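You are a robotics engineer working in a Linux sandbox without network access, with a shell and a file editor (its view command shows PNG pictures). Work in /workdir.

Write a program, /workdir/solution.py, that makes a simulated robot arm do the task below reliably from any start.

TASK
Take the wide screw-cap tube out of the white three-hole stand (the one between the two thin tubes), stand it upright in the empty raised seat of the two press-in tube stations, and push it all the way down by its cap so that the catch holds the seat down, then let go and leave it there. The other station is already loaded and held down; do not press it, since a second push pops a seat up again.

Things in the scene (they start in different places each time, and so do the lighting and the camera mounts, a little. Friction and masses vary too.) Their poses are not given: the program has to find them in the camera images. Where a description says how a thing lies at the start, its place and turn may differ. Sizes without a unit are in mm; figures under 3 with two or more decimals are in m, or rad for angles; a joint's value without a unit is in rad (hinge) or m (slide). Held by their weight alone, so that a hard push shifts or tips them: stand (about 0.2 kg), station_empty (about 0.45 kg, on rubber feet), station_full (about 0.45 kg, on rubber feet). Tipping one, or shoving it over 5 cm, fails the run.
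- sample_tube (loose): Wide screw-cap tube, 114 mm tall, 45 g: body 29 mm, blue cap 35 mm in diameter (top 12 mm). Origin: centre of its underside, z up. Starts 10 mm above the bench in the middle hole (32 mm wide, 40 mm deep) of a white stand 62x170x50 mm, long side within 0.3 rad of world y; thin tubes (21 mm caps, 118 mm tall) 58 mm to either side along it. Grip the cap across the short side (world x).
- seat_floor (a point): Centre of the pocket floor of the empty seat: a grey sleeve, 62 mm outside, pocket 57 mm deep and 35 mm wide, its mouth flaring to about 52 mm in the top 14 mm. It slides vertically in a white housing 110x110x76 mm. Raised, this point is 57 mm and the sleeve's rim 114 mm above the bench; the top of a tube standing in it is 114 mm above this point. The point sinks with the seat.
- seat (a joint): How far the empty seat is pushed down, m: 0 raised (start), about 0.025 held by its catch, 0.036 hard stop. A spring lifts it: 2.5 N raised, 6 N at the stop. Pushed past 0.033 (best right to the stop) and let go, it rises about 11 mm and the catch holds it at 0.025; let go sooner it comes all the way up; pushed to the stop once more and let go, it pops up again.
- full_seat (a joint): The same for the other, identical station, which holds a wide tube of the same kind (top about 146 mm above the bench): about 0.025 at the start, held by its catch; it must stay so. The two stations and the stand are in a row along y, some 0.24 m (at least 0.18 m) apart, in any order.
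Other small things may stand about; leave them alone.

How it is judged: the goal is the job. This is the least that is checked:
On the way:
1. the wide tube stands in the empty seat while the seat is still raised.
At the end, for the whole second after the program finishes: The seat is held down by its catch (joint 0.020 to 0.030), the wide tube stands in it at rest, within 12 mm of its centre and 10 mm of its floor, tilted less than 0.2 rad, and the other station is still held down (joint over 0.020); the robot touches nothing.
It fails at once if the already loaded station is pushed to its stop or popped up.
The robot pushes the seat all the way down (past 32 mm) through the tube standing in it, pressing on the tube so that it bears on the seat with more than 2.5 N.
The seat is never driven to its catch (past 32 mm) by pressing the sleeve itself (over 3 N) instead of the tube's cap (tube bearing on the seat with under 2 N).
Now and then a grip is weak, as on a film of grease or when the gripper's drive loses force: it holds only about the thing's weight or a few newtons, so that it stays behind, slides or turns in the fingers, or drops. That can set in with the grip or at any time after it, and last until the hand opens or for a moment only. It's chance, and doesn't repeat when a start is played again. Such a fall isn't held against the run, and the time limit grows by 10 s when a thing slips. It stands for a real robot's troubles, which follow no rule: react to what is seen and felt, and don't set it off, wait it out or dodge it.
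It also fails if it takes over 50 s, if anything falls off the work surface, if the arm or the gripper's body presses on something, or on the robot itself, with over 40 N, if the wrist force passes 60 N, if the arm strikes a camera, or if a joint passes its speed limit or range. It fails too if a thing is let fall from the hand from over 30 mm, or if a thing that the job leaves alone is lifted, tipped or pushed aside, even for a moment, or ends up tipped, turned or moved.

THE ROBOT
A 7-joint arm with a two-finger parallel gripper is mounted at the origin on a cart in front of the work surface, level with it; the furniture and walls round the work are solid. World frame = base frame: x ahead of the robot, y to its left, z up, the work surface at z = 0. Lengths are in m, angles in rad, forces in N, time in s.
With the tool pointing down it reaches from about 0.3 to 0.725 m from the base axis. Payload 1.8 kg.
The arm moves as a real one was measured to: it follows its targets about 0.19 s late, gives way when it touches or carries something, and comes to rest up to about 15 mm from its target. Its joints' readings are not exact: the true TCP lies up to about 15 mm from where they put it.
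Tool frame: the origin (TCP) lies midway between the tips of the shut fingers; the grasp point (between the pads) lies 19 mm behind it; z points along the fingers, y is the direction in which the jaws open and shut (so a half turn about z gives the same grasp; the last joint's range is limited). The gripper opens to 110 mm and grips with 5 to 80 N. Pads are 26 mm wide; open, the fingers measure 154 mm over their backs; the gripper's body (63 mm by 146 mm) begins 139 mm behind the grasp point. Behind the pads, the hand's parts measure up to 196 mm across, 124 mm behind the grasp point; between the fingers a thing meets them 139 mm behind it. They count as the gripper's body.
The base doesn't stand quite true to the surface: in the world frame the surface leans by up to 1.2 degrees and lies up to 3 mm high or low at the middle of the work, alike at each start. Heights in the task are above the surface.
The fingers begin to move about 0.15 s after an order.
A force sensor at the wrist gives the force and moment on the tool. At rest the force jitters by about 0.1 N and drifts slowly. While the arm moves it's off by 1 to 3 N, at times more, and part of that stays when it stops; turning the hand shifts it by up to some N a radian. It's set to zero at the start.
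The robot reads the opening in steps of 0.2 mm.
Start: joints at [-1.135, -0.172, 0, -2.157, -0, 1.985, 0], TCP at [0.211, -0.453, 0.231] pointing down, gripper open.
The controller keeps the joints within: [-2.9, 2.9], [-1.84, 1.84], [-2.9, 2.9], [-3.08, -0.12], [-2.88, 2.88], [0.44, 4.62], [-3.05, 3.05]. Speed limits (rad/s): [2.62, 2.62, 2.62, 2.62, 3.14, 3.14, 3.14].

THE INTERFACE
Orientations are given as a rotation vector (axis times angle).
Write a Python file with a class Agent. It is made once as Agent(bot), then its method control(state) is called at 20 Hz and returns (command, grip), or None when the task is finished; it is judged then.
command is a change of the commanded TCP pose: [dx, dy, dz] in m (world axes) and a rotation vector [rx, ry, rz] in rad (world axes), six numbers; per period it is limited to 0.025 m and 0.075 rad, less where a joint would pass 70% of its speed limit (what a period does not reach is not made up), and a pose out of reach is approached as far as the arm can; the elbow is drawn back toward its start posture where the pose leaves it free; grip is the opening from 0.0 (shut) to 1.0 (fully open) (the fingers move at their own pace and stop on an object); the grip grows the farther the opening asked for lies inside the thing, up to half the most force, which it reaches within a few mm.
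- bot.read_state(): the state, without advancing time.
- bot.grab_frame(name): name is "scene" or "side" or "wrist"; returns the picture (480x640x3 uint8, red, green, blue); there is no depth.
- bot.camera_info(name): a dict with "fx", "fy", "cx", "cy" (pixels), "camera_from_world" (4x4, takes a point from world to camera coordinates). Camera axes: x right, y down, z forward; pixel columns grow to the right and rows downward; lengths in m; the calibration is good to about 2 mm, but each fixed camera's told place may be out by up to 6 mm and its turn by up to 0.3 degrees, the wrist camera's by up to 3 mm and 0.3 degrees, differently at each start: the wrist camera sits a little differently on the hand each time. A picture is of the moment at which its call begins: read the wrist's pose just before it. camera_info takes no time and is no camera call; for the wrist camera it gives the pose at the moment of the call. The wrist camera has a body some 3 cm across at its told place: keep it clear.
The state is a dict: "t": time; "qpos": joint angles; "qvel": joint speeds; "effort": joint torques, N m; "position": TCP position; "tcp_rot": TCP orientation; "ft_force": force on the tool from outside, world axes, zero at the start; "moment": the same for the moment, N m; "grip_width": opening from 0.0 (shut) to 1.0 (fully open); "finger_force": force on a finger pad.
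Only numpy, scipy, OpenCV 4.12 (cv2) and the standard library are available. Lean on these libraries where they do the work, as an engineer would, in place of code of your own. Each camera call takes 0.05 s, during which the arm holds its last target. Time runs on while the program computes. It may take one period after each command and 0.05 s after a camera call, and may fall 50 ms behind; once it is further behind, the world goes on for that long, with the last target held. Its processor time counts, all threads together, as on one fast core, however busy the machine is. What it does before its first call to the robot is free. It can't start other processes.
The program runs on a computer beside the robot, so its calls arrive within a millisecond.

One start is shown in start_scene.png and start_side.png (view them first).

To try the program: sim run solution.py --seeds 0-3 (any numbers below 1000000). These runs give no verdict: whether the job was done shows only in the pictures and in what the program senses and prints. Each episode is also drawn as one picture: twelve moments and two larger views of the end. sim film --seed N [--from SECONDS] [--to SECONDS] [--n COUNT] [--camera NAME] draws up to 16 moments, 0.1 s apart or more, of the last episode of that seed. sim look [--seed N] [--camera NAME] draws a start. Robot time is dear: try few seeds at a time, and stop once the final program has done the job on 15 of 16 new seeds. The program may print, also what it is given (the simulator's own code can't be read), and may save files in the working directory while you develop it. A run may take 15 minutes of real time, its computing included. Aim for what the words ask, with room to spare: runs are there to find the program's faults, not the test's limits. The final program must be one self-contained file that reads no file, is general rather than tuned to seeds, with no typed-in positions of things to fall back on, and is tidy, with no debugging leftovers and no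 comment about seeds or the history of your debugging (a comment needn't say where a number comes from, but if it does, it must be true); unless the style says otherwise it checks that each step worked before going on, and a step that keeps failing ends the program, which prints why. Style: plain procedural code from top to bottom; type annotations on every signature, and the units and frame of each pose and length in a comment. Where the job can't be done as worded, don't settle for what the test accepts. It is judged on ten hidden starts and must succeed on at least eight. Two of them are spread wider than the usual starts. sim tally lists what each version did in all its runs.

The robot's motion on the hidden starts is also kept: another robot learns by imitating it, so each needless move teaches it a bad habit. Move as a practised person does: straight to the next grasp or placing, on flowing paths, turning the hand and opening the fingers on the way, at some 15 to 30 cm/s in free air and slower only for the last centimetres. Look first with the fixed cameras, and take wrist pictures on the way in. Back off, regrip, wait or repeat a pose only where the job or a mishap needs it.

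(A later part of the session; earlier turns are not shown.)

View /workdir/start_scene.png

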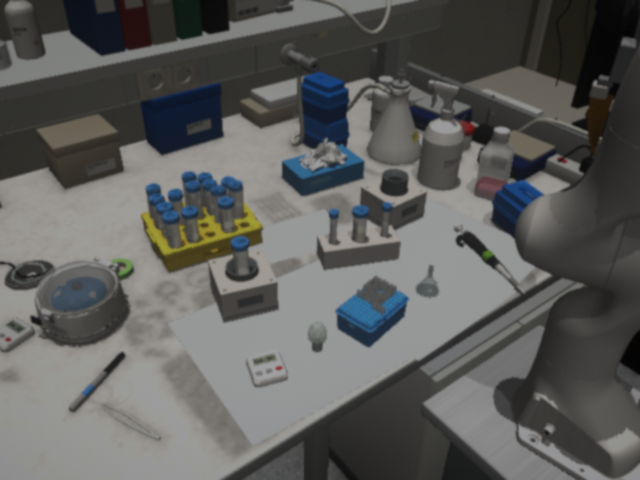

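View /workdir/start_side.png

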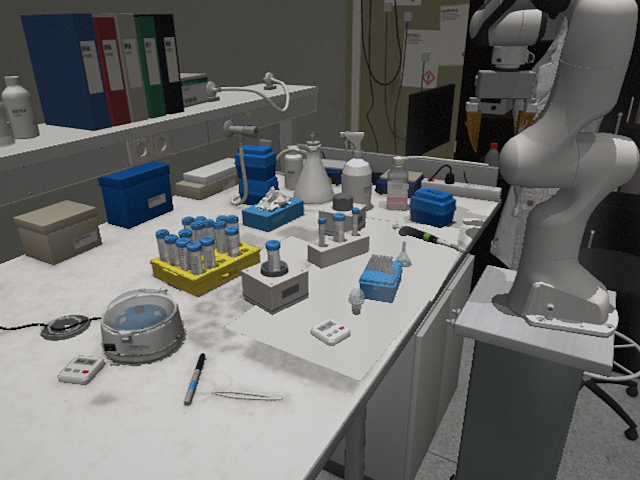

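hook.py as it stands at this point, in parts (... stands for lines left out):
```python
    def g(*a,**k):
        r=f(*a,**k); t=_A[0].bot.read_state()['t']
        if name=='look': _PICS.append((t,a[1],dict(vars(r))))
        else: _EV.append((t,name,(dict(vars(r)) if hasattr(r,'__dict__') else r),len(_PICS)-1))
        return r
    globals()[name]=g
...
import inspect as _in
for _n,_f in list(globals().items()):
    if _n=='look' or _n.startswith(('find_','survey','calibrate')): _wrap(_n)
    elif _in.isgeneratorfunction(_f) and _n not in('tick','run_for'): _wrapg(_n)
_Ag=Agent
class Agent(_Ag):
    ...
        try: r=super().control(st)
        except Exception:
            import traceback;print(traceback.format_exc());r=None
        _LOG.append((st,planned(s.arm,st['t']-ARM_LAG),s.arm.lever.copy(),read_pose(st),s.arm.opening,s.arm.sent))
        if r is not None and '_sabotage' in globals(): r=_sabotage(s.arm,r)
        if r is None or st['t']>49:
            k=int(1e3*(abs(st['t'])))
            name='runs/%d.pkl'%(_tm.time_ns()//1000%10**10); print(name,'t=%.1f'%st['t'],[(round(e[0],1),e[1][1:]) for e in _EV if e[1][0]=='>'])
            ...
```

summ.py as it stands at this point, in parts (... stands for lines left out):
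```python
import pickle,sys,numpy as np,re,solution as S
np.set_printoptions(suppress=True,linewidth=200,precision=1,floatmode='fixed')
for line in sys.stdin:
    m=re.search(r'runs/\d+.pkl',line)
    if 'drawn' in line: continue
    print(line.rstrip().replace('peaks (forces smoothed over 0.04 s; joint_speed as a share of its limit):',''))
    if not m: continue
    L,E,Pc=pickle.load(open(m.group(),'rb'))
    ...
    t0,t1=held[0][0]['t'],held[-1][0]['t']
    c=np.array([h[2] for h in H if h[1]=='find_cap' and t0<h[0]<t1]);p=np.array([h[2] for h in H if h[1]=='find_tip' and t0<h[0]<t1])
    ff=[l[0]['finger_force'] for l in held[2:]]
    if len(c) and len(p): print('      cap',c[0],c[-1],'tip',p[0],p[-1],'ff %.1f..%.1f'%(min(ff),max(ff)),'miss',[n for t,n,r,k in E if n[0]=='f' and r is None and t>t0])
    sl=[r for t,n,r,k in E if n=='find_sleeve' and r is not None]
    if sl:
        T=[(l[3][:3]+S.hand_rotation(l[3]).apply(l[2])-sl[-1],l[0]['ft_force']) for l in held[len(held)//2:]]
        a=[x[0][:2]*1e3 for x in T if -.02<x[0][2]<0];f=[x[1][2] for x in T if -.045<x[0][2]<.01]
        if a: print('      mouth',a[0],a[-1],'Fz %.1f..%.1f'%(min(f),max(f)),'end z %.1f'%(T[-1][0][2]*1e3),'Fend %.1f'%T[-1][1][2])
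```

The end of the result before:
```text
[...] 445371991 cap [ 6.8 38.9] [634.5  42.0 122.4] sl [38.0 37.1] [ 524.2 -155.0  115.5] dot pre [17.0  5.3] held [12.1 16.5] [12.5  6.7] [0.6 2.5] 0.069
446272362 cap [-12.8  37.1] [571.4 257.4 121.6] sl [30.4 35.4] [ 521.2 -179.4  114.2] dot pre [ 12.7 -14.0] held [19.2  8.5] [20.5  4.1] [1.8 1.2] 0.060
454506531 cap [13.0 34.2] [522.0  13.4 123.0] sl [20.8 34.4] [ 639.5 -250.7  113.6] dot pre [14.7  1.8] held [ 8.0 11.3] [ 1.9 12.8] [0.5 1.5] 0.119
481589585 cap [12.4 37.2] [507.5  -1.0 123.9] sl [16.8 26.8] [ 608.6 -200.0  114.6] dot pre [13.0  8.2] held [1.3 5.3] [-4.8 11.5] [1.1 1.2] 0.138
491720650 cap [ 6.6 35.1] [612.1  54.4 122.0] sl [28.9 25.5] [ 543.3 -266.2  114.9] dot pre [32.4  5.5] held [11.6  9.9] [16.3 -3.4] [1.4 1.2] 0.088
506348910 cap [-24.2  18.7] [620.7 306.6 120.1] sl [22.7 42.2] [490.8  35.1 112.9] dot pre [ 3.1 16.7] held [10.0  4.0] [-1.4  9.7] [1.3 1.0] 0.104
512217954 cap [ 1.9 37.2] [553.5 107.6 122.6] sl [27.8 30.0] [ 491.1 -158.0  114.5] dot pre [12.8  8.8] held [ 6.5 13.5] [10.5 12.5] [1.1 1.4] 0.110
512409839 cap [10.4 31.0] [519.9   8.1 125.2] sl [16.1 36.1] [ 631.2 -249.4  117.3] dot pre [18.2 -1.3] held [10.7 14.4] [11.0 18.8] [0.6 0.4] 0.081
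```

```bash
cd /workdir; cat > ba.py <<'E'
import pickle,glob,numpy as np,cv2,solution as S
from scipy.optimize import least_squares
from scipy.spatial.transform import Rotation as R
np.set_printoptions(suppress=True,linewidth=200,precision=1,floatmode='fixed')
O=[];PR=[]
for f in sorted(glob.glob('runs/[345]*.pkl')):
    L,E,Pc=pickle.load(open(f,'rb'));tc=[e[0] for e in E if e[1]=='>carry'][0];lay=[e[2] for e in E if e[1]=='survey'][0]
    T=np.array([l[0]['t'] for l in L]);Q=np.array([l[0]['qpos'] for l in L])
    for n,t0,t1,key in(('find_cap',0,tc,'tube'),('find_sleeve',tc,99,'seat')):
        PR.append(lay[key])
        for t,m,r,k in E:
            if m==n and r is not None and t0<t<t1 and abs(r[2]-lay[key][2])<.008:
                v=Pc[k][2];i=np.abs(T-(Pc[k][0]-.05)).argmin()
                w=1/(1+np.abs(L[i][0]['qvel'][[1,3,5]]).max()/.4)/(1+np.linalg.norm((v['tcp']-r)[:2])/.05)
                O.append((len(PR)-1,S.jacobians(Q[i])[0],v['tcp'],v['eye'],r,w*(1 if key=='tube' else .6)))
PR=np.array(PR);ix,J,tcp,eye,r,w=[np.array(x) for x in zip(*O)]
def parts(x):
    d=x[:7];pl=x[7:11];P=x[11:].reshape(-1,3);e=J@d;Rr=R.from_rotvec(e[:,3:])
    ee=tcp+e[:,:3]+Rr.apply(eye-tcp);rr=tcp+e[:,:3]+Rr.apply(r-tcp);p=P[ix]
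    a=(ee+(rr-ee)*((p[:,2]-ee[:,2])/(rr[:,2]-ee[:,2]))[:,None]-p)[:,:2]
    z=P[:,2]-PR[:,2]-pl[0]-pl[1]*(P[:,0]-.55)-pl[2]*P[:,1]
    return a*w[:,None]/.0003,(rr[:,2]-p[:,2]-pl[3]*(ix%2))*w/.002,(P-PR)[:,:2]/.006,z/.0015,d/.02,pl/[.003,.015,.015,.003]
res=lambda x:np.concatenate([a.ravel() for a in parts(x)])
o=least_squares(res,np.r_[np.zeros(11),PR.ravel()],loss='soft_l1',x_scale=.001)
print(o.x[:7]*1e3,o.x[7:11]*1e3);print([round(float(np.std(a)),2) for a in parts(o.x)],np.sqrt(np.diag(np.linalg.inv(o.jac.T@o.jac)))[:11]*1e3)
print((o.x[11:].reshape(-1,3)-PR).T*1e3);e=J@o.x[:7];print(e.mean(0)*1e3,e.std(0)*1e3)
E
python3 ba.py
```

```text
[ 4.8 -2.1  3.3 -5.9 27.2  8.9  2.7] [-1.4 -0.5 -4.9  0.8]
[0.26, 0.28, 1.19, 0.36, 0.49, 0.28] [7.1 5.4 5.9 3.8 1.9 2.2 4.2 2.2 9.0 2.7 0.9]
[[ 15.1  11.9  -5.6   0.1   0.4   2.8  -0.3   2.7  13.0   9.0  -6.1  -7.0 -10.0  -5.5   2.3  10.7  -3.4   6.7 -12.7 -13.1   2.4   2.5  -4.3   0.0   8.4  14.6]
 [ -4.7  -5.9   5.6   2.3  -3.1  -1.3  -0.9  -0.3  -8.6 -10.0   3.2  -1.1   5.6   1.5   0.2  -4.1   1.5  -5.5  11.1  10.0   3.8   0.0   7.2   2.8  -9.3 -14.6]
 [ -1.4  -0.7  -1.9  -3.8  -0.8  -2.7  -0.2  -0.9  -0.8  -1.4  -1.8  -0.5  -2.7  -1.3  -1.7  -1.0  -1.2  -0.8  -2.0  -0.2  -3.5  -1.8  -2.1  -1.2  -0.5   1.0]]
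[ 1.4 11.9 -0.9 23.4 -5.9 -4.8] [3.8 0.8 0.2 1.4 7.7 2.4]
```

```bash
cd /workdir; cat > tip2.py <<'E'
import pickle,glob,numpy as np,cv2,solution as S
from scipy.spatial.transform import Rotation as R
np.set_printoptions(suppress=True,linewidth=220,precision=1,floatmode='fixed')
D=np.array([4.8,-2.1,3.3,-5.9,27.2,8.9,2.7])*1e-3
def cor(v,q):
    e=S.jacobians(q)[0]@D;C=R.from_rotvec(e[3:]);tcp=v['tcp']+e[:3];eye=tcp+C.apply(v['eye']-v['tcp']);M=v['projection'][:,:3]@C.inv().as_matrix()
    return S.View(v['image'],np.c_[M,-M@eye],eye,tcp,C*v['hand']),lambda r:tcp+C.apply(r-v['tcp'])
def dot(view,cap,ch,dep=.114):
    a,b=np.meshgrid(np.arange(-.02,.02,.0004),np.arange(-.004,.004,.0004))
    pl=cap+view.hand.apply(np.c_[a.ravel(),b.ravel(),np.sqrt(dep**2-a**2-b**2).ravel()]);px=S.project(view,pl).reshape(*a.shape,2)
    l=np.log(cv2.GaussianBlur(view.image[...,ch].astype(np.float32),(0,0),0.7)+10)
    st=np.array([S.sample(l,px+3*o)-S.sample(l,px+6.5*o) for o in S.ring(1.,0,np.arange(12)*np.pi/6)[:,:2]])
    sc=st.mean(0)/(st.std(0)+.03);k=sc.argmax();return np.r_[(pl[k]-cap)[:2]*1e3,sc.max(),sc[np.hypot(a-a.ravel()[k],b-b.ravel()[k])>.005].max()]
for f in sorted(glob.glob('runs/[345]*.pkl')):
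    L,E,Pc=pickle.load(open(f,'rb'));tc=[e[0] for e in E if e[1]=='>carry'][0];tp=[e[0] for e in E if e[1]=='>press'][0]
    T=np.array([l[0]['t'] for l in L]);caps={};out={1:[],2:[]};sl=[];pre=[]
    for t,m,r,k in E:
        if r is None or m not in('find_cap','find_sleeve') or t>tp: continue
        v,g=cor(Pc[k][2],L[np.abs(T-Pc[k][0]+.05).argmin()][0]['qpos'])
        if m=='find_cap':
            caps[k]=g(r)
            if t>tc:
                for ch in out: out[ch].append(dot(v,g(r),ch))
            elif t>tc-1.4: pre.append(dot(v,g(r),2))
        elif k in caps:
            s=S.find_sleeve(v,g(r),caps[k])
            if s is not None: sl.append(s*1e3)
    sl=np.array(sl);print(f[5:14],'pre',np.median(pre,0),*['| ch%d %s true-min %.1f false-max %.1f'%(c,np.median(o,0),np.min(o,0)[2],np.max(o,0)[3]) for c,o in out.items()],'| sl',np.median(sl[2:],0),sl[-1]-np.median(sl[2:],0),sl[2:].std(0))
from util import *
d=load()[0]
E
python3 tip2.py
python3 - <<'E'
import sys;sys.path.insert(0,'/workdir')
import os;os.chdir('/workdir')
from util import *
d=load()[0]
for n,a,b in(('spray',(425,79),(347,141)),('flask',(484,121),(390,165))):
    X=cv2.triangulatePoints(P(d['scene_i']),P(d['side_i']),np.array(a,float),np.array(b,float));print(n,(X[:3]/X[3]).ravel().round(3))
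E
```

```text
340709536 pre [-1.3 -0.3  3.3  1.2] | ch1 [1.2 0.5 4.0 0.7] true-min 3.4 false-max 1.1 | ch2 [1.2 0.5 4.1 0.7] true-min 3.3 false-max 1.2 | sl [ 448.2 -157.3  112.8] [-0.2 -0.1  0.1] [0.1 0.1 0.4]
404204507 pre [-1.1  0.5  3.4  1.8] | ch1 [-1.1  0.4  4.9  0.7] true-min 4.2 false-max 1.0 | ch2 [-1.1  0.1  4.9  0.7] true-min 4.2 false-max 1.0 | sl [535.8 343.3 109.0] [ 0.1 -0.1  0.3] [0.1 0.2 1.1]
404515753 pre [-1.4  0.8  2.0  0.9] | ch1 [-1.5  1.4  2.4  1.0] true-min 2.3 false-max 1.7 | ch2 [-1.5  1.4  2.7  1.0] true-min 2.6 false-max 1.7 | sl [558.8 307.5 111.0] [ 0.0  0.1 -0.7] [0.1 0.2 0.9]
414745465 pre [-1.3  0.9  2.0  1.2] | ch1 [-1.8 -0.3  1.3  0.9] true-min 1.2 false-max 1.3 | ch2 [-1.9  0.1  1.7  0.9] true-min 1.6 false-max 1.7 | sl [574.9  80.6 112.1] [ 0.0  0.0 -0.6] [0.1 0.1 0.7]
420550192 pre [-1.7 -0.8  3.8  1.1] | ch1 [-0.8 -0.5  3.0  0.8] true-min 2.9 false-max 1.3 | ch2 [-0.8 -0.5  3.6  0.7] true-min 3.4 false-max 1.3 | sl [489.1  -5.2 111.9] [ 0.3 -0.1  0.1] [0.2 0.2 0.8]
445371991 pre [-1.6  0.2  2.1  1.2] | ch1 [-0.4  1.9  1.4  0.9] true-min 1.3 false-max 1.4 | ch2 [-0.4  2.0  2.4  0.9] true-min 2.1 false-max 1.4 | sl [ 529.2 -140.4  112.9] [ -0.2   1.7 -35.6] [ 0.1  0.6 10.7]
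446272362 pre [-2.0  3.7  1.7  1.0] | ch1 [-1.1  2.1  1.5  0.8] true-min 1.5 false-max 1.5 | ch2 [-1.1  2.1  1.8  0.9] true-min 1.7 false-max 1.8 | sl [ 526.8 -165.9  112.5] [-0.0 -0.1  0.0] [0.0 0.2 0.6]
454506531 pre [-1.6 -0.3  2.3  1.2] | ch1 [1.4 1.4 2.6 0.9] true-min 2.3 false-max 1.8 | ch2 [1.4 1.7 3.4 0.9] true-min 3.0 false-max 1.8 | sl [ 647.2 -235.1  111.7] [ 0.0 -0.1 -0.4] [0.1 0.1 0.6]
481589585 pre [-0.9  0.5  2.4  1.3] | ch1 [1.8 1.6 2.7 0.7] true-min 1.5 false-max 1.2 | ch2 [1.8 1.9 3.7 0.6] true-min 1.6 false-max 1.2 | sl [ 615.1 -184.9  112.6] [ 0.0 -0.1  0.4] [0.1 0.2 1.2]
491720650 pre [-1.6 -0.8  2.9  1.2] | ch1 [-0.0  2.7  2.1  0.9] true-min 1.8 false-max 1.3 | ch2 [-0.0  2.7  4.0  1.0] true-min 3.6 false-max 1.3 | sl [ 551.3 -253.4  113.3] [ 0.0  0.0 -0.6] [0.2 0.2 1.3]
506348910 pre [-0.8  1.1  1.8  1.2] | ch1 [-0.4  1.3  1.8  0.7] true-min 1.8 false-max 1.1 | ch2 [-0.4  1.3  2.1  0.7] true-min 2.0 false-max 1.1 | sl [490.6  49.1 111.2] [ 0.4 -0.0 -0.2] [0.8 0.5 2.1]
512217954 pre [-1.5  1.7  2.0  1.0] | ch1 [0.0 1.4 2.2 0.8] true-min 2.1 false-max 0.9 | ch2 [0.0 1.6 2.6 0.8] true-min 2.5 false-max 1.0 | sl [ 496.3 -144.5  111.8] [-0.1 -0.1  0.4] [0.1 0.2 0.6]
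512409839 pre [-1.1  0.9  1.4  0.9] | ch1 [0.3 0.7 1.9 0.9] true-min 1.8 false-max 1.9 | ch2 [0.2 1.0 2.3 0.9] true-min 2.2 false-max 2.1 | sl [ 639.1 -234.2  115.3] [ 0.1  0.1 -0.7] [0.1 0.3 0.9]
spray [ 0.684 -0.432  0.241]
flask [ 0.548 -0.508  0.154]
```

```bash
cd /workdir; cp solution.py old_solution.py; python3 - <<'E'
s=open('solution.py').read()
def between(a,b): return s[s.index(a):s.index(b)]
head='''"""Move the wide tube from its stand into the empty press-in station and latch the seat.

The fixed cameras find the stand and the stations; the wrist camera measures the cap, the
seat and the tube in the hand on the way. The tube is stood in the raised seat and then
pushed down with the shut fingertips on its cap. Each step is a generator that yields one
command per period; do_job, at the bottom, calls them in order.

Lengths are in m, angles in rad, forces in N and times in s. Positions are in the world
frame unless a comment says otherwise. A pose is [x, y, z, yaw, swing, roll]: the TCP's
world position, then intrinsic turns about z, x (the jaw axis) and y, away from DOWN.
A tube or a sleeve is located by the centre of its top.
"""
from collections.abc import Generator
from dataclasses import dataclass, field
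from typing import Any

import cv2
import numpy as np
from scipy.optimize import least_squares
from scipy.spatial.transform import Rotation

cv2.setNumThreads(1)

Array = np.ndarray
Command = tuple[Array, float]
Steps = Generator[Command, None, Any]

# Sizes of the things, m.
TUBE_LENGTH = 0.114
TUBE_RADIUS = 0.0145
CAP_RADIUS = 0.0175
CAP_HEIGHT = 0.012
CAP_OUTLINE = 0.0167      # radius of the rounded cap as the wrist camera sees it
SLEEVE_OUTLINE = 0.0315   # the same for the sleeve
DOT_DEPTH = 0.110         # from the cap's top to the pale dot in the tube's bottom
POCKET_DEPTH = 0.057
THIN_TUBE_SPACING = 0.058
LATCHED_TRAVEL = 0.025
STOP_TRAVEL = 0.036

# Heights above the bench, m.
STAND_CAP_TOP = 0.124
THIN_CAP_TOP = 0.118
LOADED_CAP_TOP = 0.146
HOUSING_TOP = 0.076
RIM_TOP = 0.114
CARRY_HEIGHT = LOADED_CAP_TOP + 0.02   # of the carried tube's bottom
SEARCH_HEIGHT = 0.27                   # of the TCP

# The hand.
DOWN = Rotation.from_euler("xz", [np.pi, -np.pi / 2])  # fingers down, jaws along world x
UP = np.array([0.0, 0.0, 1.0])
FULL_OPENING = 0.110      # m, as are the openings below
APPROACH_OPENING = 0.066
CLEAR_OPENING = 0.052
GRIP_OPENING = 0.012
PRESS_OPENING = 0.004
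TIP_CORNER = np.array([0.0115, 0.0558, 0.0])  # an open fingertip's visible corner; m, tool frame
GRIP_DEPTH = 0.026        # m, from the cap's top down to the fingertips
PICK_SWING = 0.4          # rad, lean of the hand toward the cap of a lying tube

# Forces, N.
FIRM_GRIP = 15.0          # on a pad
JAM_FORCE = 2.2           # the raised seat's spring gives way at 2.5
STOP_FORCE = 10.0         # the spring gives 6 at the stop

# The arm.
PERIOD = 0.05             # s
ARM_LAG = 0.195           # s
CRUISE = 0.27             # m/s
SAG_GAIN = np.array([0.1, 0.1, 0.12, 0.05, 0.05, 0.05])  # share of a pose error taken up per period
# Each joint's place on the link before it: x (m), quarter turns about x, z (m).
LINKS = np.array([(0, 0, 0.333), (0, -1, 0), (0, 1, 0.316), (0.0825, 1, 0), (-0.0825, -1, 0.384),
                  (0, 1, 0), (0.088, 1, 0)])
FLANGE_REACH, TCP_REACH = 0.107, 0.3483   # m, along the last joint's axis
# True joint angles minus their readings, calibrated from wrist pictures; rad.
JOINT_OFFSETS = np.array([0.0048, -0.0021, 0.0033, -0.0059, 0.0272, 0.0089, 0.0027])
'''+between("# The arm's give","class Failure")+'''ATTEMPTS = 4


class Failure(Exception):
    """A step could not be done; the message says why."""


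@dataclass
class View:
    image: Array        # RGB
    projection: Array   # 3x4, world (m) to pixels
    eye: Array          # camera centre; m, world frame
    tcp: Array          # TCP when the picture was taken; m, world frame
    hand: Rotation      # tool to world at that time


@dataclass
class Layout:
    tube: Array         # top of the wide tube's cap in the stand; m, world frame
    yaw: float          # turn of the stand's long side from world y; rad
    seat: Array         # centre of the empty sleeve's rim; m, world frame
    views: list[View]   # the fixed cameras' first pictures


@dataclass
class Hold:
    top: Array          # top of the gripped cap; m, tool frame
    axes: list[Array]   # sightings of the direction from the tube's bottom to its cap; tool frame


@dataclass
class Arm:
    bot: Any
    state: dict                     # as returned by sense
    origin: Array                   # pose from which the strokes count
    sent: tuple[Array, Rotation]    # TCP position (m, world frame) and hand rotation last commanded
    history: list[Array]            # [time, *pose asked for]
    strokes: list = field(default_factory=list)   # (start, duration, change of pose)
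    sag: Array = field(default_factory=lambda: np.zeros(6))      # pose reached minus pose asked for
    sliding: Array = field(default_factory=lambda: np.zeros(7))  # each joint's direction, -1 to 1
    lever: Array = field(default_factory=lambda: np.zeros(3))    # point to keep on course; m, tool frame
    mount_error: Array = field(default_factory=lambda: np.zeros(3))  # wrist camera's; m, tool frame
    touching: bool = False          # bearing on something, so that height errors are not sag
    opening: float = FULL_OPENING   # m, asked of the fingers


# ---------------------------------------------------------------- motion

'''+between("def jacobians(","def twist(")+'''def sense(state: dict) -> dict:
    """The state with "position" (m, world frame) and "hand" (tool to world) calibrated."""
    tcp, flange = jacobians(state["qpos"])
    error = tcp @ JOINT_OFFSETS
    hand = Rotation.from_rotvec(error[3:]) * Rotation.from_rotvec(state["tcp_rot"])
    return {**state, "position": state["position"] + error[:3], "hand": hand, "jacobians": (tcp, flange)}


def hand_rotation(pose: Array) -> Rotation:
    """Tool-to-world rotation of a pose."""
    return Rotation.from_euler("ZXY", pose[3:]) * DOWN


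def read_pose(state: dict) -> Array:
    """The pose of a sensed state."""
    return np.r_[state["position"], (state["hand"] * DOWN.inv()).as_euler("ZXY")]


'''+between("def twist(","def friction_lead(")+'''def apart(a: Array, b: Array) -> float:
    """Level distance between two world points, m."""
    return float(np.linalg.norm(a[:2] - b[:2]))


def progress(elapsed: float, duration: float) -> float:
    """Share of a stroke done: cosine ramps with a steady speed between them."""
    ramp = min(0.45, duration / 2)
    if elapsed > duration / 2:
        return 1.0 - progress(duration - elapsed, duration)
    if elapsed > ramp:
        return (elapsed - ramp / 2) / (duration - ramp)
    return max(0.0, elapsed - ramp / np.pi * np.sin(np.pi * elapsed / ramp)) / (2 * (duration - ramp))


def planned(arm: Arm, time: float = np.inf) -> Array:
    """The pose planned for a time; by default, the one where all strokes end."""
    return arm.origin + sum(progress(np.clip(time - start, 0.0, span), span) * change
                            for start, span, change in arm.strokes)


def stroke(arm: Arm, change: Array, duration: float, delay: float = 0.0) -> None:
    """Add a smooth change of the leading numbers of the pose; overlapping strokes blend."""
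    past = arm.state["t"] - 2 * ARM_LAG
    arm.origin = arm.origin + sum(old for start, span, old in arm.strokes if start + span <= past)
    arm.strokes = [(start, span, old) for start, span, old in arm.strokes if start + span > past]
    arm.strokes.append((arm.state["t"] + delay, duration, np.pad(change, (0, 6 - len(change)))))


def aim(arm: Arm, goal: Array, duration: float) -> None:
    """Make the motion end at goal: the leading two, three or all numbers of a pose."""
    stroke(arm, goal - planned(arm)[:len(goal)], duration)


def travel(arm: Arm, goal: Array, delay: float = 0.0) -> float:
    """Plan a move through free air to a pose; returns the time at which it will be commanded."""
    change = goal - planned(arm)
    duration = 0.45 + max(np.linalg.norm(change[:3]) / CRUISE, np.linalg.norm(change[3:]) / 1.0, 0.2)
    stroke(arm, change, duration, delay)
    return arm.state["t"] + delay + duration


'''+between("def halt(","def travel_time(")+'''def friction_lead(arm: Arm, time: float, correction: Array) -> Array:
    """The twist by which the target must lead so that joint friction does not bend the path."""
    tcp, flange = arm.state["jacobians"]
    inverse = np.linalg.pinv(tcp, rcond=0.02)
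    speed = inverse @ twist(planned(arm, time - PERIOD), planned(arm, time + PERIOD)) / (2 * PERIOD)
    arm.sliding = np.clip(arm.sliding + (speed * PERIOD + 0.6 * inverse @ correction) / 0.001, -1, 1)
    stiffness = np.diag(JOINT_STIFFNESS) + flange.T * FLANGE_STIFFNESS @ flange
    damping = np.diag(JOINT_DAMPING) + flange.T * FLANGE_DAMPING @ flange
    torque = 0.9 * JOINT_FRICTION * arm.sliding + 0.5 * (damping - 0.155 * stiffness) @ speed
    return tcp @ np.linalg.solve(stiffness, torque)


def update_sag(arm: Arm) -> Array:
    """Learn how far the arm stays from what it was asked one lag ago; returns the change."""
    then, pose, past = arm.state["t"] - ARM_LAG, read_pose(arm.state), np.array(arm.history)
    error = pose - [np.interp(then, past[:, 0], column) for column in past.T[1:]] - arm.sag
    error[:3] += arm.state["hand"].apply(arm.lever) - hand_rotation(planned(arm, then)).apply(arm.lever)
    error[2] *= not arm.touching
    error[3] = (error[3] + np.pi) % (2 * np.pi) - np.pi
    arm.sag += SAG_GAIN * error
    return SAG_GAIN * error


def tick(arm: Arm) -> Steps:
    """Command one period of the plan, allowing for the arm's sag and friction."""
    now = arm.state["t"]
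    arm.history = arm.history[-16:] + [np.r_[now, arm.history[-1][1:]]]
    lead = friction_lead(arm, now + PERIOD, -update_sag(arm))
    ask = planned(arm, now + PERIOD) - arm.sag
    arm.history.append(np.r_[now + 0.99 * PERIOD, ask])
    shift = ask[:3] + lead[:3] - arm.sent[0]
    turn = (Rotation.from_rotvec(lead[3:]) * hand_rotation(ask) * arm.sent[1].inv()).as_rotvec()
    command = np.r_[shift, turn] / max(1.0, np.linalg.norm(shift) / 0.0245, np.linalg.norm(turn) / 0.07)
    arm.sent = (arm.sent[0] + command[:3], Rotation.from_rotvec(command[3:]) * arm.sent[1])
    yield command, arm.opening / FULL_OPENING


def run_for(arm: Arm, duration: float) -> Steps:
    """Follow the plan for a time."""
    end = arm.state["t"] + duration
    while arm.state["t"] < end - 1e-3:
        yield from tick(arm)


def run_until_force(arm: Arm, limit: float) -> Steps:
    """Follow the plan to its end, or halt when the upward force has grown by limit."""
    rest = arm.state["ft_force"][2]
    while time_left(arm) > -ARM_LAG:
        yield from tick(arm)
        if arm.state["ft_force"][2] - rest > limit:
            halt(arm)
            return


def empty_handed(arm: Arm) -> bool:
    """Whether the gripping fingers have closed on nothing."""
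    return arm.state["grip_width"] * FULL_OPENING < GRIP_OPENING + 0.006


# ---------------------------------------------------------------- cameras

def look(arm: Arm, camera: str) -> View:
    """Take a picture and note where the camera and the hand were."""
    told, info = arm.bot.read_state(), arm.bot.camera_info(camera)
    image = arm.bot.grab_frame(camera)
    arm.state = {**arm.state, "t": arm.bot.read_state()["t"]}
    state, mount = sense(told), np.asarray(info["camera_from_world"])
    turn, eye = mount[:3, :3], -mount[:3, :3].T @ mount[:3, 3]
    if camera == "wrist":
        error = state["hand"] * Rotation.from_rotvec(told["tcp_rot"]).inv()
        turn = turn @ error.inv().as_matrix()
        eye = state["position"] + error.apply(eye - told["position"]) + state["hand"].apply(arm.mount_error)
    lens = np.array([[info["fx"], 0, info["cx"]], [0, info["fy"], info["cy"]], [0, 0, 1]])
    return View(image, lens @ np.c_[turn, -turn @ eye], eye, state["position"], state["hand"])


'''+between("def project(","def sample(")+'''def at_height(view: View, pixel: Array, height: float) -> Array:
    """The world point (m) seen at a pixel, given its height."""
    ray = rays(view, pixel.reshape(1, 2))[0]
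    return view.eye + ray * (height - view.eye[2]) / ray[2]


'''+between("def sample(","def survey(")+'''def survey(views: list[View]) -> Layout:
    """Find the stand and the empty station; the second view may disagree by a few cells."""
    yaws = np.linspace(-1.2, 1.2, 25)
    scores = np.array([first + cv2.dilate(second, np.ones((5, 5)))
                       for first, second in zip(*(score_view(view, yaws) for view in views))])
    found = {}
    for name, layers, least in (("loaded station", scores[1:2], 2.0), ("stand", scores[2:], 2.5),
                                ("empty station", scores[:1], 0.2)):
        layer, i, j = np.unravel_index(layers.argmax(), layers.shape)
        if layers[layer, i, j] < least:
            raise Failure(f"the fixed cameras do not show the {name}")
        found[name] = (GRID_X[i], GRID_Y[j], layer)
        scores[:, np.hypot(GRID_X[:, None] - GRID_X[i], GRID_Y - GRID_Y[j]) < 0.12] = -np.inf
    return Layout(np.r_[found["stand"][:2], STAND_CAP_TOP], yaws[found["stand"][2]],
                  np.r_[found["empty station"][:2], RIM_TOP], views)


def find_stray_cap(layout: Layout, views: list[View]) -> Array | None:
    """Middle (m, world frame) of a cap that shows where the first pictures had no other."""
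    heights = np.arange(CAP_RADIUS, 0.18, 0.01)
    scores = np.zeros((len(heights), len(GRID_X), len(GRID_Y)))
    for first, view in zip(layout.views, views):
        before = cv2.dilate(colour_maps(first.image)[0], np.ones((3, 3)))
        start = project(first, layout.tube - CAP_HEIGHT / 2 * UP).round().astype(int)
        cv2.circle(before, start.tolist(), 10, 0.0, -1)
        fresh = cv2.GaussianBlur(np.clip(colour_maps(view.image)[0] - before, 0, 1), (0, 0), 3.0)
        scores += np.sqrt(on_grid(view, fresh, np.outer(heights, UP)))
    scores[0] *= 1.1   # what only one camera shows is taken to lie on the bench
    level, i, j = np.unravel_index(scores.argmax(), scores.shape)
    return np.array([GRID_X[i], GRID_Y[j], heights[level]]) if scores.max() > 0.55 else None


'''+between("# ---------------------------------------------------------------- wrist camera","def fit_cylinder(")+'''def fit_cylinder(view: View, likeness: Array, darkness: Array, hidden: Array, guess: Array,
                 radius: float, height: float, search: float) -> Array | None:
    """Top of the upright cylinder within search pixels of guess.

    It is found by its likeness and measured on its darkness, leaving out hidden pixels.
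    """
    pixels, normals = outline(view, guess, radius, height)
    steps = np.arange(-search, search + 1, 2.0)
    shifts = np.stack(np.meshgrid(steps, steps), -1).reshape(-1, 1, 2)
    moved, inward = (pixels + shifts)[:, ::2], -3 * normals[::2]
    contrast = np.clip(sample(likeness, moved + inward) - sample(likeness, moved - inward), -0.5, 0.5)
    best = (contrast * (1 - sample(hidden, moved))).sum(1).argmax()
    top = at_height(view, project(view, guess) + shifts[best], guess[2])
    for reach, values in ((6.0, likeness), (3.5, darkness)):
        pixels, normals = outline(view, top, radius, height)
        offsets = np.arange(-reach, reach + 0.01, 0.25)
        lines = pixels[:, None] + offsets[:, None] * normals[:, None]
        profile, like = sample(values, lines), sample(likeness, lines)
        edge = (profile[:, :-8] - profile[:, 8:]).argmax(1)
        clear = ((sample(hidden, lines).max(1) < 0.5) & (like[:, 0] - like[:, -1] > 0.12)
                 & (edge > 0) & (edge < len(offsets) - 9))
        if clear.sum() < 14:
            return None
        sight = rays(view, (pixels + offsets[edge + 4, None] * normals)[clear])
        fit = least_squares(outline_errors, top, loss="cauchy", x_scale=0.001, ftol=1e-2, max_nfev=10,
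                            args=(view.eye, sight[:, :2] / sight[:, 2:], radius, height, guess[2]))
        top = fit.x
    return top if (np.abs(fit.fun) < 2).sum() >= 18 and abs(top[2] - guess[2]) < 0.03 else None


def blueness(view: View) -> Array:
    """Per pixel: about 0.6 on a cap, 0 on grey and -0.6 on the orange fingers."""
    red, _, blue = cv2.split(view.image)
    return cv2.subtract(blue, red, dtype=cv2.CV_32F) / (cv2.add(blue, red, dtype=cv2.CV_32F) + 10)


def find_cap(view: View, guess: Array, axis: Array = UP, search: float = 36.0) -> Array | None:
    """Top of the wide cap near guess, on a tube that points along axis (world frame)."""
    lean = Rotation.align_vectors(axis, UP)[0]
    along_tube = View(view.image, view.projection @ np.r_[np.c_[lean.as_matrix(), guess], [[0, 0, 0, 1]]],
                      lean.inv().apply(view.eye - guess), view.tcp, view.hand)
    blue = blueness(view)
    top = fit_cylinder(along_tube, np.maximum(blue, 0), -view.image[..., 0].astype(np.float32),
                       (blue < -0.22).astype(np.float32), np.zeros(3), CAP_OUTLINE, CAP_HEIGHT, search)
    return None if top is None else guess + lean.apply(top)


def find_axis(view: View, top: Array, axis: Array) -> Array | None:
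    """World direction, near axis, from the pale dot in the gripped tube's bottom to its top."""
    jaws = view.hand.apply([0.0, 1.0, 0.0])
    swings, rolls = np.meshgrid(np.arange(-0.2, 0.2, 0.004), np.arange(-0.032, 0.033, 0.004))
    axes = axis + swings[..., None] * np.cross(axis, jaws) + rolls[..., None] * jaws
    axes /= np.linalg.norm(axes, axis=-1, keepdims=True)
    pixels = project(view, top - DOT_DEPTH * axes)
    light = cv2.GaussianBlur(view.image[..., 2].astype(np.float32), (0, 0), 0.7) + 10
    steps = np.log([sample(light, pixels + 3 * outward) / sample(light, pixels + 6.5 * outward)
                    for outward in ring(1.0, 0.0, np.arange(12) * np.pi / 6)[:, :2]])
    score = steps.mean(0) / (steps.std(0) + 0.03)
    best = np.unravel_index((score - 5 * np.hypot(swings, rolls)).argmax(), score.shape)
    return axes[best] if score[best] > 1.4 else None


def find_sleeve(view: View, guess: Array, ends: tuple[Array, Array]) -> Array | None:
    """Centre of the raised sleeve's rim near guess, seen past the tube with the given ends."""
    blue = blueness(view)
    hidden = ((blue < -0.22) | (blue > 0.25)).astype(np.float32)
    wall = np.vstack([end + ring(TUBE_RADIUS + 0.002, 0.0, np.arange(12) * np.pi / 6) for end in ends])
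    cv2.fillConvexPoly(hidden, cv2.convexHull(project(view, wall).astype(np.int32)), 1.0)
    green = view.image[..., 1].astype(np.float32)
    return fit_cylinder(view, -cv2.log(green + 10), -green, hidden, guess, SLEEVE_OUTLINE,
                        RIM_TOP - HOUSING_TOP, 36.0)


def find_lying_tube(view: View, guess: Array) -> tuple[Array, float] | None:
    """Middle of a lying tube's cap near guess, and the yaw that points tool x along the tube to it."""
    _, labels, stats, centres = cv2.connectedComponentsWithStats((blueness(view) > 0.25).astype(np.uint8))
    scale = np.linalg.norm(project(view, guess + [0.001, 0, 0]) - project(view, guess)) / 0.001  # pixels per m
    size = stats[:, cv2.CC_STAT_AREA] / (2 * CAP_RADIUS * CAP_HEIGHT * scale ** 2)
    distance = np.linalg.norm(centres - project(view, guess), axis=1) / scale
    distance[(size < 0.5) | (size > 3.5)] = np.inf
    if distance.min() > 0.045:
        return None
    cap = at_height(view, centres[distance.argmin()], guess[2])

    # The body shows as two parallel edges that run from the cap, one tube's width apart.
    yaws = np.arange(0, 2 * np.pi, 0.02)
    along, across = ring(1.0, 0.0, yaws + np.pi / 2)[:, None], ring(1.0, 0.0, yaws)[:, None]
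    spine = cap - 0.002 * UP + np.arange(0.015, 0.085, 0.003)[:, None] * along
    light = np.log(view.image.astype(np.float32) + 10)
    edges = [np.abs(sample(light, project(view, spine + side * (TUBE_RADIUS + 0.002) * across))
                    - sample(light, project(view, spine + side * (TUBE_RADIUS - 0.002) * across)))
             for side in (-1, 1)]
    score = np.prod([np.minimum(edge, 0.25).mean((1, 2)) for edge in edges], axis=0)
    return cap, float(yaws[score.argmax()])


# ---------------------------------------------------------------- the steps of the job

def reach_upright(arm: Arm, cap: Array, yaw: float) -> Steps:
    """Put the open fingers round the cap whose top is near cap; returns that top as measured."""
    arm.opening = APPROACH_OPENING
    arrival = travel(arm, np.r_[cap[:2], planned(arm)[2], yaw, 0.0, 0.0])
    stroke(arm, (cap[2] + 0.025 - planned(arm)[2]) * UP, 1.15, delay=arrival - arm.state["t"] - 0.55)
    yield from run_for(arm, arrival - arm.state["t"] - 0.35)

    sightings, lowering = 0, False
    while not (lowering and arm.state["position"][2] < cap[2] + 0.008):
        if arm.state["t"] > arrival + 3.0:
            return None
        seen = find_cap(look(arm, "wrist"), cap)
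        if seen is not None and apart(seen, cap) < 0.035:
            cap, sightings = seen, sightings + 1
            aim(arm, cap - GRIP_DEPTH * UP if lowering else cap[:2], 0.4)
        if (not lowering and sightings >= 2 and arm.state["t"] > arrival + 0.1
                and apart(arm.state["position"], cap) < 0.015):
            aim(arm, cap - GRIP_DEPTH * UP, 0.85)
            lowering = True
        yield from run_for(arm, 2 * PERIOD)

    arm.opening = CLEAR_OPENING
    while time_left(arm) > -0.8 and (apart(arm.state["position"], cap) > 0.004
                                     or arm.state["position"][2] > cap[2] - GRIP_DEPTH + 0.006):
        yield from tick(arm)
    return cap


def reach_lying(arm: Arm, cap: Array) -> Steps:
    """Put the open fingers round a lying tube's cap (middle near cap); returns its top and axis."""
    arm.opening = APPROACH_OPENING
    goal = np.r_[cap[:2], CARRY_HEIGHT + 0.01, planned(arm)[3], 0.0, 0.0]
    for _ in range(2):
        yield from run_for(arm, travel(arm, goal) - arm.state["t"] + ARM_LAG)
        seen = find_lying_tube(look(arm, "wrist"), cap)
        if seen is None:
            return None
        cap, heading = seen
        # Of the whole turns, the last joint reaches those within 2.85 rad of this yaw.
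        middle = np.arctan2(cap[1], cap[0]) + np.pi / 2
        yaw = middle + np.clip((heading - middle + np.pi) % (2 * np.pi) - np.pi, -2.85, 2.85)
        goal = np.r_[cap[:2], goal[2], yaw, PICK_SWING, 0.0]
    axis = ring(1.0, 0.0, np.array([yaw - np.pi / 2]))[0]
    arm.opening = CLEAR_OPENING
    aim(arm, np.r_[cap - 0.003 * axis + 0.02 * UP, goal[3:]], 1.1)
    stroke(arm, -0.029 * UP, 0.9, delay=0.75)
    yield from run_until_force(arm, 5.0)
    if arm.state["position"][2] > cap[2] - 0.003:
        return None
    return cap + CAP_HEIGHT / 2 * axis, axis


def close_fingers(arm: Arm, top: Array, axis: Array) -> Steps:
    """Grip the tube with the given top and axis (world frame); returns the hold, if it is firm."""
    for _ in range(2):
        arm.opening, arm.touching = GRIP_OPENING, True
        deadline = arm.state["t"] + 0.7
        while arm.state["finger_force"] < FIRM_GRIP and arm.state["t"] < deadline:
            yield from tick(arm)
        arm.touching = False
        if arm.state["finger_force"] >= FIRM_GRIP and not empty_handed(arm):
            to_tool = arm.state["hand"].inv()
            return Hold(to_tool.apply(top - arm.state["position"]), [to_tool.apply(axis)])
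        arm.opening = CLEAR_OPENING
        yield from run_for(arm, 0.4)
    return None


def tube_axis(hold: Hold) -> Array:
    """Direction from the gripped tube's bottom to its cap, tool frame."""
    axis = np.median(hold.axes[-5:], axis=0)
    return axis / np.linalg.norm(axis)


def watch_tube(arm: Arm, hold: Hold) -> View:
    """Take a wrist picture and update where the tube sits in the hand."""
    view = look(arm, "wrist")
    axis = view.hand.apply(tube_axis(hold))
    top = find_cap(view, view.tcp + view.hand.apply(hold.top), axis, search=14.0)
    if top is not None:
        change = view.hand.inv().apply(top - view.tcp) - hold.top
        hold.top = hold.top + change * (1.0 if np.linalg.norm(change) > 0.003 else 0.4)
        axis = find_axis(view, view.tcp + view.hand.apply(hold.top), axis)
        if axis is not None:
            hold.axes.append(view.hand.inv().apply(axis))
    arm.lever = hold.top - TUBE_LENGTH * tube_axis(hold)
    return view


def lift_upright(arm: Arm, hold: Hold) -> Steps:
    """Start the tube straight up; if the grip gives way at once, put it back and return False."""
    start, depth = planned(arm), hold.top[2]
    bottom = (arm.state["position"] + arm.state["hand"].apply(hold.top))[2] - TUBE_LENGTH
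    stroke(arm, 0.045 * UP, 0.8)
    stroke(arm, (CARRY_HEIGHT - bottom - 0.045) * UP, 0.85, delay=0.4)
    for count in range(12):
        yield from tick(arm)
        if count in (6, 9):
            watch_tube(arm, hold)
        slipping = arm.state["finger_force"] < FIRM_GRIP or hold.top[2] > depth + 0.008
        if slipping and arm.state["position"][2] < start[2] + 0.022:
            halt(arm)
            aim(arm, start, 0.5)
            yield from run_until_force(arm, 4.0)
            arm.opening = CLEAR_OPENING
            yield from run_for(arm, 0.3)
            return False
    yield from run_for(arm, 0.1)
    return True


def lift_lying(arm: Arm) -> Steps:
    """Raise the lying tube clear of the things round it and level the hand's lean."""
    pose = planned(arm)
    stroke(arm, (CARRY_HEIGHT + TUBE_LENGTH - pose[2]) * UP, 1.6)
    yield from run_for(arm, 1.1)


def carry(arm: Arm, hold: Hold, seat: Array) -> Steps:
    """Set off for the seat, turning the tube upright; returns the arrival time, or None on a drop."""
    swing = float(np.arctan2(-tube_axis(hold)[0], -tube_axis(hold)[2]))
    swing = swing if abs(swing) > 0.5 else 0.0
    # A hand that must lean does so sideways and a little toward the robot's base.
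    yaw = np.arctan2(seat[1], seat[0]) + 0.35 if swing else 0.0
    goal = np.r_[seat[:2], CARRY_HEIGHT, yaw, swing, 0.0]
    goal[:3] -= hand_rotation(goal).apply(hold.top - TUBE_LENGTH * tube_axis(hold))
    arrival = travel(arm, goal)
    while arm.state["t"] < arrival - 0.6:
        if not swing:
            watch_tube(arm, hold)
        yield from run_for(arm, min(4 * PERIOD, arrival - 0.6 - arm.state["t"]))
        if empty_handed(arm):
            return None
    return arrival


def line_up(arm: Arm, hold: Hold, seat: Array, arrival: float, nudge: Array) -> Steps:
    """Steer the tube's bottom down to the seat's mouth; returns the rim's centre as measured.

    The bottom is aimed at nudge (m, world frame) from that centre. Returns None on a drop.
    """
    sightings, stage = [], 0
    while not empty_handed(arm):
        view = watch_tube(arm, hold)
        top, bottom = view.tcp + view.hand.apply([hold.top, arm.lever])
        seen = find_sleeve(view, seat, (top, bottom))
        if seen is not None and apart(seen, seat) < 0.035:
            sightings.append(seen)
            seat = np.median(sightings[-3:], axis=0)
        mouth = seat + nudge - hand_rotation(planned(arm)).apply(arm.lever)  # TCP with the bottom there
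        aim(arm, mouth[:2], 0.3)
        miss = apart(bottom, seat + nudge)
        if stage == 0 and len(sightings) >= 2 and arm.state["t"] > arrival - 0.2:
            aim(arm, mouth + 0.002 * UP, 1.15)
            stage = 1
        elif stage == 1 and time_left(arm) < 0.5 and miss < (0.004 if bottom[2] > seat[2] + 0.012 else 0.002):
            aim(arm, mouth - POCKET_DEPTH * UP, 1.3)
            stage = 2
        elif stage == 2 and bottom[2] < seat[2] + 0.006:
            return seat
        if arm.state["t"] > arrival + 5.0:
            raise Failure("could not line the tube up with the seat")
        yield from run_for(arm, 2 * PERIOD)
    return None


def insert(arm: Arm, hold: Hold, seat: Array, arrival: float) -> Steps:
    """Lower the tube onto the pocket's floor; returns the rim's centre, or None on a drop."""
    nudge = np.zeros(3)
    for _ in range(ATTEMPTS):
        seat = yield from line_up(arm, hold, seat, arrival, nudge)
        if seat is None:
            return None
        forces = [arm.state["ft_force"]]
        while time_left(arm) > -0.1:
            yield from tick(arm)
            forces.append(arm.state["ft_force"])
            push = np.mean(forces[-3:], axis=0) - np.mean(forces[:3], axis=0)
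            depth = seat[2] - (arm.state["position"] + arm.state["hand"].apply(arm.lever))[2]
            arm.touching = depth > POCKET_DEPTH - 0.012
            if push[2] > JAM_FORCE and not arm.touching:
                break
        else:
            return seat

        # Caught on the mouth: going on would latch the seat with the tube not in it.
        halt(arm)
        nudge[:2] += 0.0015 * push[:2] / max(np.linalg.norm(push[:2]), 0.5)
        aim(arm, seat + 0.012 * UP - hand_rotation(planned(arm)).apply(arm.lever), 0.5)
        yield from run_for(arm, 0.6)
        arrival = arm.state["t"]
    raise Failure("the tube keeps catching on the seat's mouth")


def let_go(arm: Arm, seat: Array) -> Steps:
    """Leave the tube standing in the seat and rise over it; returns its top, if it is seen."""
    cap = seat + (TUBE_LENGTH - POCKET_DEPTH) * UP
    arm.opening = CLEAR_OPENING + 0.004
    yield from run_for(arm, 0.1)
    arm.touching, arm.lever = False, np.zeros(3)
    if abs(planned(arm)[4]) > 0.5:
        stroke(arm, 0.045 * UP, 0.6, delay=0.1)
        yield from run_for(arm, travel(arm, np.r_[cap + 0.025 * UP, 0, 0, 0], delay=0.45) - arm.state["t"] + ARM_LAG)
    else:
        aim(arm, cap + 0.010 * UP, 0.55)
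        yield from run_for(arm, 0.5)
    for _ in range(3):
        seen = find_cap(look(arm, "wrist"), cap)
        if seen is not None and apart(seen, seat) < 0.02:
            return seen
        yield from run_for(arm, 2 * PERIOD)
    return None


def search(arm: Arm, layout: Layout) -> Steps:
    """Rise out of the way and find the lost tube; returns the middle of its cap."""
    halt(arm)
    arm.opening, arm.touching, arm.lever = APPROACH_OPENING, False, np.zeros(3)
    pose = planned(arm)
    travel(arm, np.r_[pose[:2], max(pose[2], SEARCH_HEIGHT), pose[3:]])
    yield from run_for(arm, 0.6)
    for share in (1.0, 0.7):
        travel(arm, np.r_[share * pose[:2], SEARCH_HEIGHT, 0.0, 0.0, 0.0])
        yield from run_for(arm, time_left(arm) + ARM_LAG)
        last = None
        for _ in range(6):
            cap = find_stray_cap(layout, [look(arm, "scene"), look(arm, "side")])
            if cap is None:
                break
            if last is not None and apart(cap, last) < 0.006:
                return cap
            last = cap
            yield from run_for(arm, 0.2)
    raise Failure("the tube slipped away and is not to be seen at rest within reach")


def pick_up(arm: Arm, cap: Array, yaw: float) -> Steps:
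    """Grip and lift the tube whose cap has its middle near cap; returns the hold, or None."""
    if cap[2] < TUBE_LENGTH - 0.016:
        lying = yield from reach_lying(arm, cap)
        hold = None if lying is None else (yield from close_fingers(arm, *lying))
        if hold is not None:
            yield from lift_lying(arm)
        return hold
    top = yield from reach_upright(arm, cap + CAP_HEIGHT / 2 * UP, yaw)
    for _ in range(0 if top is None else 2):
        hold = yield from close_fingers(arm, top, UP)
        if hold is None or (yield from lift_upright(arm, hold)):
            return hold
    return None


def load_seat(arm: Arm, layout: Layout) -> Steps:
    """Stand the tube in the raised seat; returns its top, with the open fingers just above."""
    cap = layout.tube - CAP_HEIGHT / 2 * UP
    for _ in range(ATTEMPTS):
        hold = yield from pick_up(arm, cap, layout.yaw)
        arrival = None if hold is None else (yield from carry(arm, hold, layout.seat))
        seat = None if arrival is None else (yield from insert(arm, hold, layout.seat, arrival))
        if seat is None:
            print(f"{arm.state['t']:.1f} s: the tube is not in the hand; looking for it")
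            cap = yield from search(arm, layout)
            if apart(cap, layout.seat) > 0.035:
                continue
            seat = np.r_[cap[:2], RIM_TOP]
            yield from run_for(arm, travel(arm, np.r_[cap[:2], 0.21, 0, 0, 0]) - arm.state["t"])
        top = yield from let_go(arm, seat)
        if top is not None:
            return top
        cap = yield from search(arm, layout)
    raise Failure("could not bring the tube to the seat")


def latch_seat(arm: Arm, top: Array) -> Steps:
    """Push the cap at top down to the seat's stop, rise, and see that the catch holds."""
    latched = RIM_TOP - POCKET_DEPTH + TUBE_LENGTH - LATCHED_TRAVEL   # height of the cap's top
    for _ in range(ATTEMPTS):
        aim(arm, top[:2], 0.3)
        while arm.state["position"][2] < top[2] - 0.003 and time_left(arm) > -0.5:
            yield from tick(arm)
        arm.opening = PRESS_OPENING
        yield from run_for(arm, 0.1)
        aim(arm, top - (STOP_TRAVEL + 0.024) * UP, 1.45)
        yield from run_for(arm, 0.45)
        arm.touching = True
        yield from run_until_force(arm, STOP_FORCE)
        aim(arm, top + 0.02 * UP, 0.9)
        yield from run_for(arm, 0.6)
        arm.opening, arm.touching = CLEAR_OPENING, False
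        yield from run_for(arm, 0.45)

        for _ in range(3):
            seen = find_cap(look(arm, "wrist"), top - LATCHED_TRAVEL / 2 * UP)
            if seen is not None:
                break
            yield from run_for(arm, 2 * PERIOD)
        else:
            raise Failure("the cap is not to be seen after the push")
        if seen[2] < latched + LATCHED_TRAVEL / 2:
            return
        top = seen
    raise Failure("the catch does not hold the seat down")


def do_job(arm: Arm) -> Steps:
    """The whole task, from the first look to the latched seat."""
    arm.mount_error = calibrate_wrist(look(arm, "wrist"))
    layout = survey([look(arm, "scene"), look(arm, "side")])
    arm.state = sense(arm.bot.read_state())
    top = yield from load_seat(arm, layout)
    yield from latch_seat(arm, top)
    print(f"{arm.state['t']:.1f} s: the tube stands in the latched seat")


class Agent:
    def __init__(self, bot: Any) -> None:
        state = sense(bot.read_state())
        pose = read_pose(state)
        self.arm = Arm(bot, state, pose, (state["position"], state["hand"]), [np.r_[state["t"] - PERIOD, pose]])
        self.job = do_job(self.arm)

    def control(self, state: dict) -> Command | None:
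        self.arm.state = sense(state)
        try:
            return next(self.job, None)
        except Failure as failure:
            print(f"Stopped: {failure}")
            return None
'''
open('solution.py','w').write(head)
h=open('hook.py').read()
h=h.replace("_LOG.append((st,","_LOG.append((sense(st),").replace("read_pose(st),","read_pose(sense(st)),").replace("not in('tick','run_for')","not in('tick','run_for','do_job','load_seat','pick_up')")
h=h.replace("(dict(vars(r)) if hasattr(r,'__dict__') else r)","({k:v for k,v in vars(r).items() if k!='views'} if hasattr(r,'__dict__') else r)").replace("st['t']>49","st['t']>58")
open('hook.py','w').write(h)
E
cat > summ.py <<'E'
import pickle,sys,numpy as np,re,solution as S
np.set_printoptions(suppress=True,linewidth=200,precision=1,floatmode='fixed')
for line in sys.stdin:
    m=re.search(r'runs/\d+.pkl',line)
    if 'drawn' in line or 'printed' in line: continue
    print(re.sub(r"[(),']",'',line.rstrip().replace('peaks (forces smoothed over 0.04 s; joint_speed as a share of its limit):','').replace('run_until_force','ruf')))
    if not m: continue
    L,E,Pc=pickle.load(open(m.group(),'rb'))
    held=[l for l in L if l[0]['finger_force']>.05 and abs(l[4]-S.GRIP_OPENING)<.001 or .02<l[4]<.04]
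    if not held: continue
    t0,t1=held[0][0]['t'],held[-1][0]['t']
    c=np.array([Pc[k][2]['hand'].inv().apply(r-Pc[k][2]['tcp'])*1e3 for t,n,r,k in E if n=='find_cap' and r is not None and t0<t<t1])
    ff=[l[0]['finger_force'] for l in held[2:]]
    if len(c): print('      cap',c[0],c[-1],'lever',held[-1][2]*1e3,'ff %.1f..%.1f'%(min(ff),max(ff)),'miss',[n[5:] for t,n,r,k in E if n[0]=='f' and r is None and t>t0])
    sl=[r for t,n,r,k in E if n=='find_sleeve' and r is not None]
    if sl:
        ti=[e[0] for e in E if e[1]=='>insert'][-1]
        T=[(l[3][:3]+S.hand_rotation(l[3]).apply(l[2])-sl[-1],l[0]['ft_force']) for l in held if l[0]['t']>ti]
        a=[x[0][:2]*1e3 for x in T if -.022<x[0][2]<-.005];f=[x[1][2] for x in T if -.045<x[0][2]<.01]
        if a: print('      mouth',a[0],a[-1],'Fz %.1f..%.1f'%(min(f),max(f)),'end z %.1f'%(T[-1][0][2]*1e3),'Fend %.1f'%T[-1][1][2],'caps',*[(r-sl[-1])*1e3 for t,n,r,k in E if n=='find_cap' and r is not None and t>t1])
E
sh dev.sh 4-7 | python3 summ.py
```

```text
seed 4: ran 12.35 s 0.05 s of it while the program computed
   {wrist_N: 14.86 joint_speed: 0.25}
    11.1 s: the tube stands in the latched seat
    runs/1138243350.pkl t=11.0 [0.2 reach_upright 3.5 close_fingers 3.7 lift_upright 4.5 carry 5.1 insert 5.1 line_up 7.9 let_go 8.6 latch_seat 9.2 ruf]
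      cap [ -0.9   0.4 -29.1] [ -0.8   0.1 -29.3] lever [ 0.7 -0.2 84.7] ff 40.0..40.0 miss ['sleeve', 'sleeve']
      mouth [-1.6  0.5] [-0.8 -0.0] Fz -1.2..0.7 end z -55.8 Fend 0.9 caps [ 2.8  0.1 60.8] [ 0.4  0.7 36.2]
seed 5: ran 13.04 s 0.19 s of it while the program computed
   {wrist_N: 15.33 joint_speed: 0.27}
    11.7 s: the tube stands in the latched seat
    runs/1135078468.pkl t=11.6 [0.2 reach_upright 4.1 close_fingers 4.4 lift_upright 5.2 carry 5.9 insert 5.9 line_up 8.6 let_go 9.2 latch_seat 9.8 ruf]
      cap [ -0.9   0.2 -34.6] [ -0.9   0.1 -34.7] lever [-0.2  0.1 79.3] ff 40.0..40.0 miss []
      mouth [-1.9 -1.1] [-1.4 -1.2] Fz -1.0..-0.3 end z -56.0 Fend 1.0 caps [ 0.5 -0.7 61.0] [ 0.5 -1.0 37.0]
seed 6: ran 14.2 s
   {wrist_N: 15.67 joint_speed: 0.3}
    12.9 s: the tube stands in the latched seat
    runs/1138080341.pkl t=12.8 [0.1 reach_upright 4.5 close_fingers 4.8 lift_upright 5.6 carry 7.1 insert 7.1 line_up 9.8 let_go 10.4 latch_seat 11.1 ruf]
      cap [ -1.2   0.2 -31.9] [ -1.3   0.2 -32.2] lever [-0.8 -0.6 81.8] ff 40.0..40.0 miss ['axis', 'axis', 'axis', 'axis', 'axis', 'axis', 'axis', 'axis', 'axis', 'axis', 'axis', 'axis', 'axis', 'axis', 'axis', 'axis', 'axis']
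      mouth [ 0.5 -0.5] [ 0.2 -0.7] Fz -1.2..0.6 end z -58.2 Fend 1.1 caps [-0.9  0.3 58.5] [-0.5 -0.5 34.4]
seed 7: ran 12.87 s 0.07 s of it while the program computed
   {wrist_N: 14.91 joint_speed: 0.38}
    11.6 s: the tube stands in the latched seat
    runs/1140693930.pkl t=11.5 [0.2 reach_upright 3.8 close_fingers 4.0 lift_upright 4.8 carry 5.7 insert 5.7 line_up 8.4 let_go 9.1 latch_seat 9.7 ruf]
      cap [  0.6   0.3 -31.9] [  0.2   0.2 -31.0] lever [ 1.2 -2.9 83.0] ff 40.0..40.0 miss []
      mouth [ 0.3 -1.9] [ 0.9 -2.0] Fz -1.4..1.0 end z -55.2 Fend 1.2 caps [ 2.4 -1.4 62.1] [ 1.3 -1.6 36.5]
4 run
```

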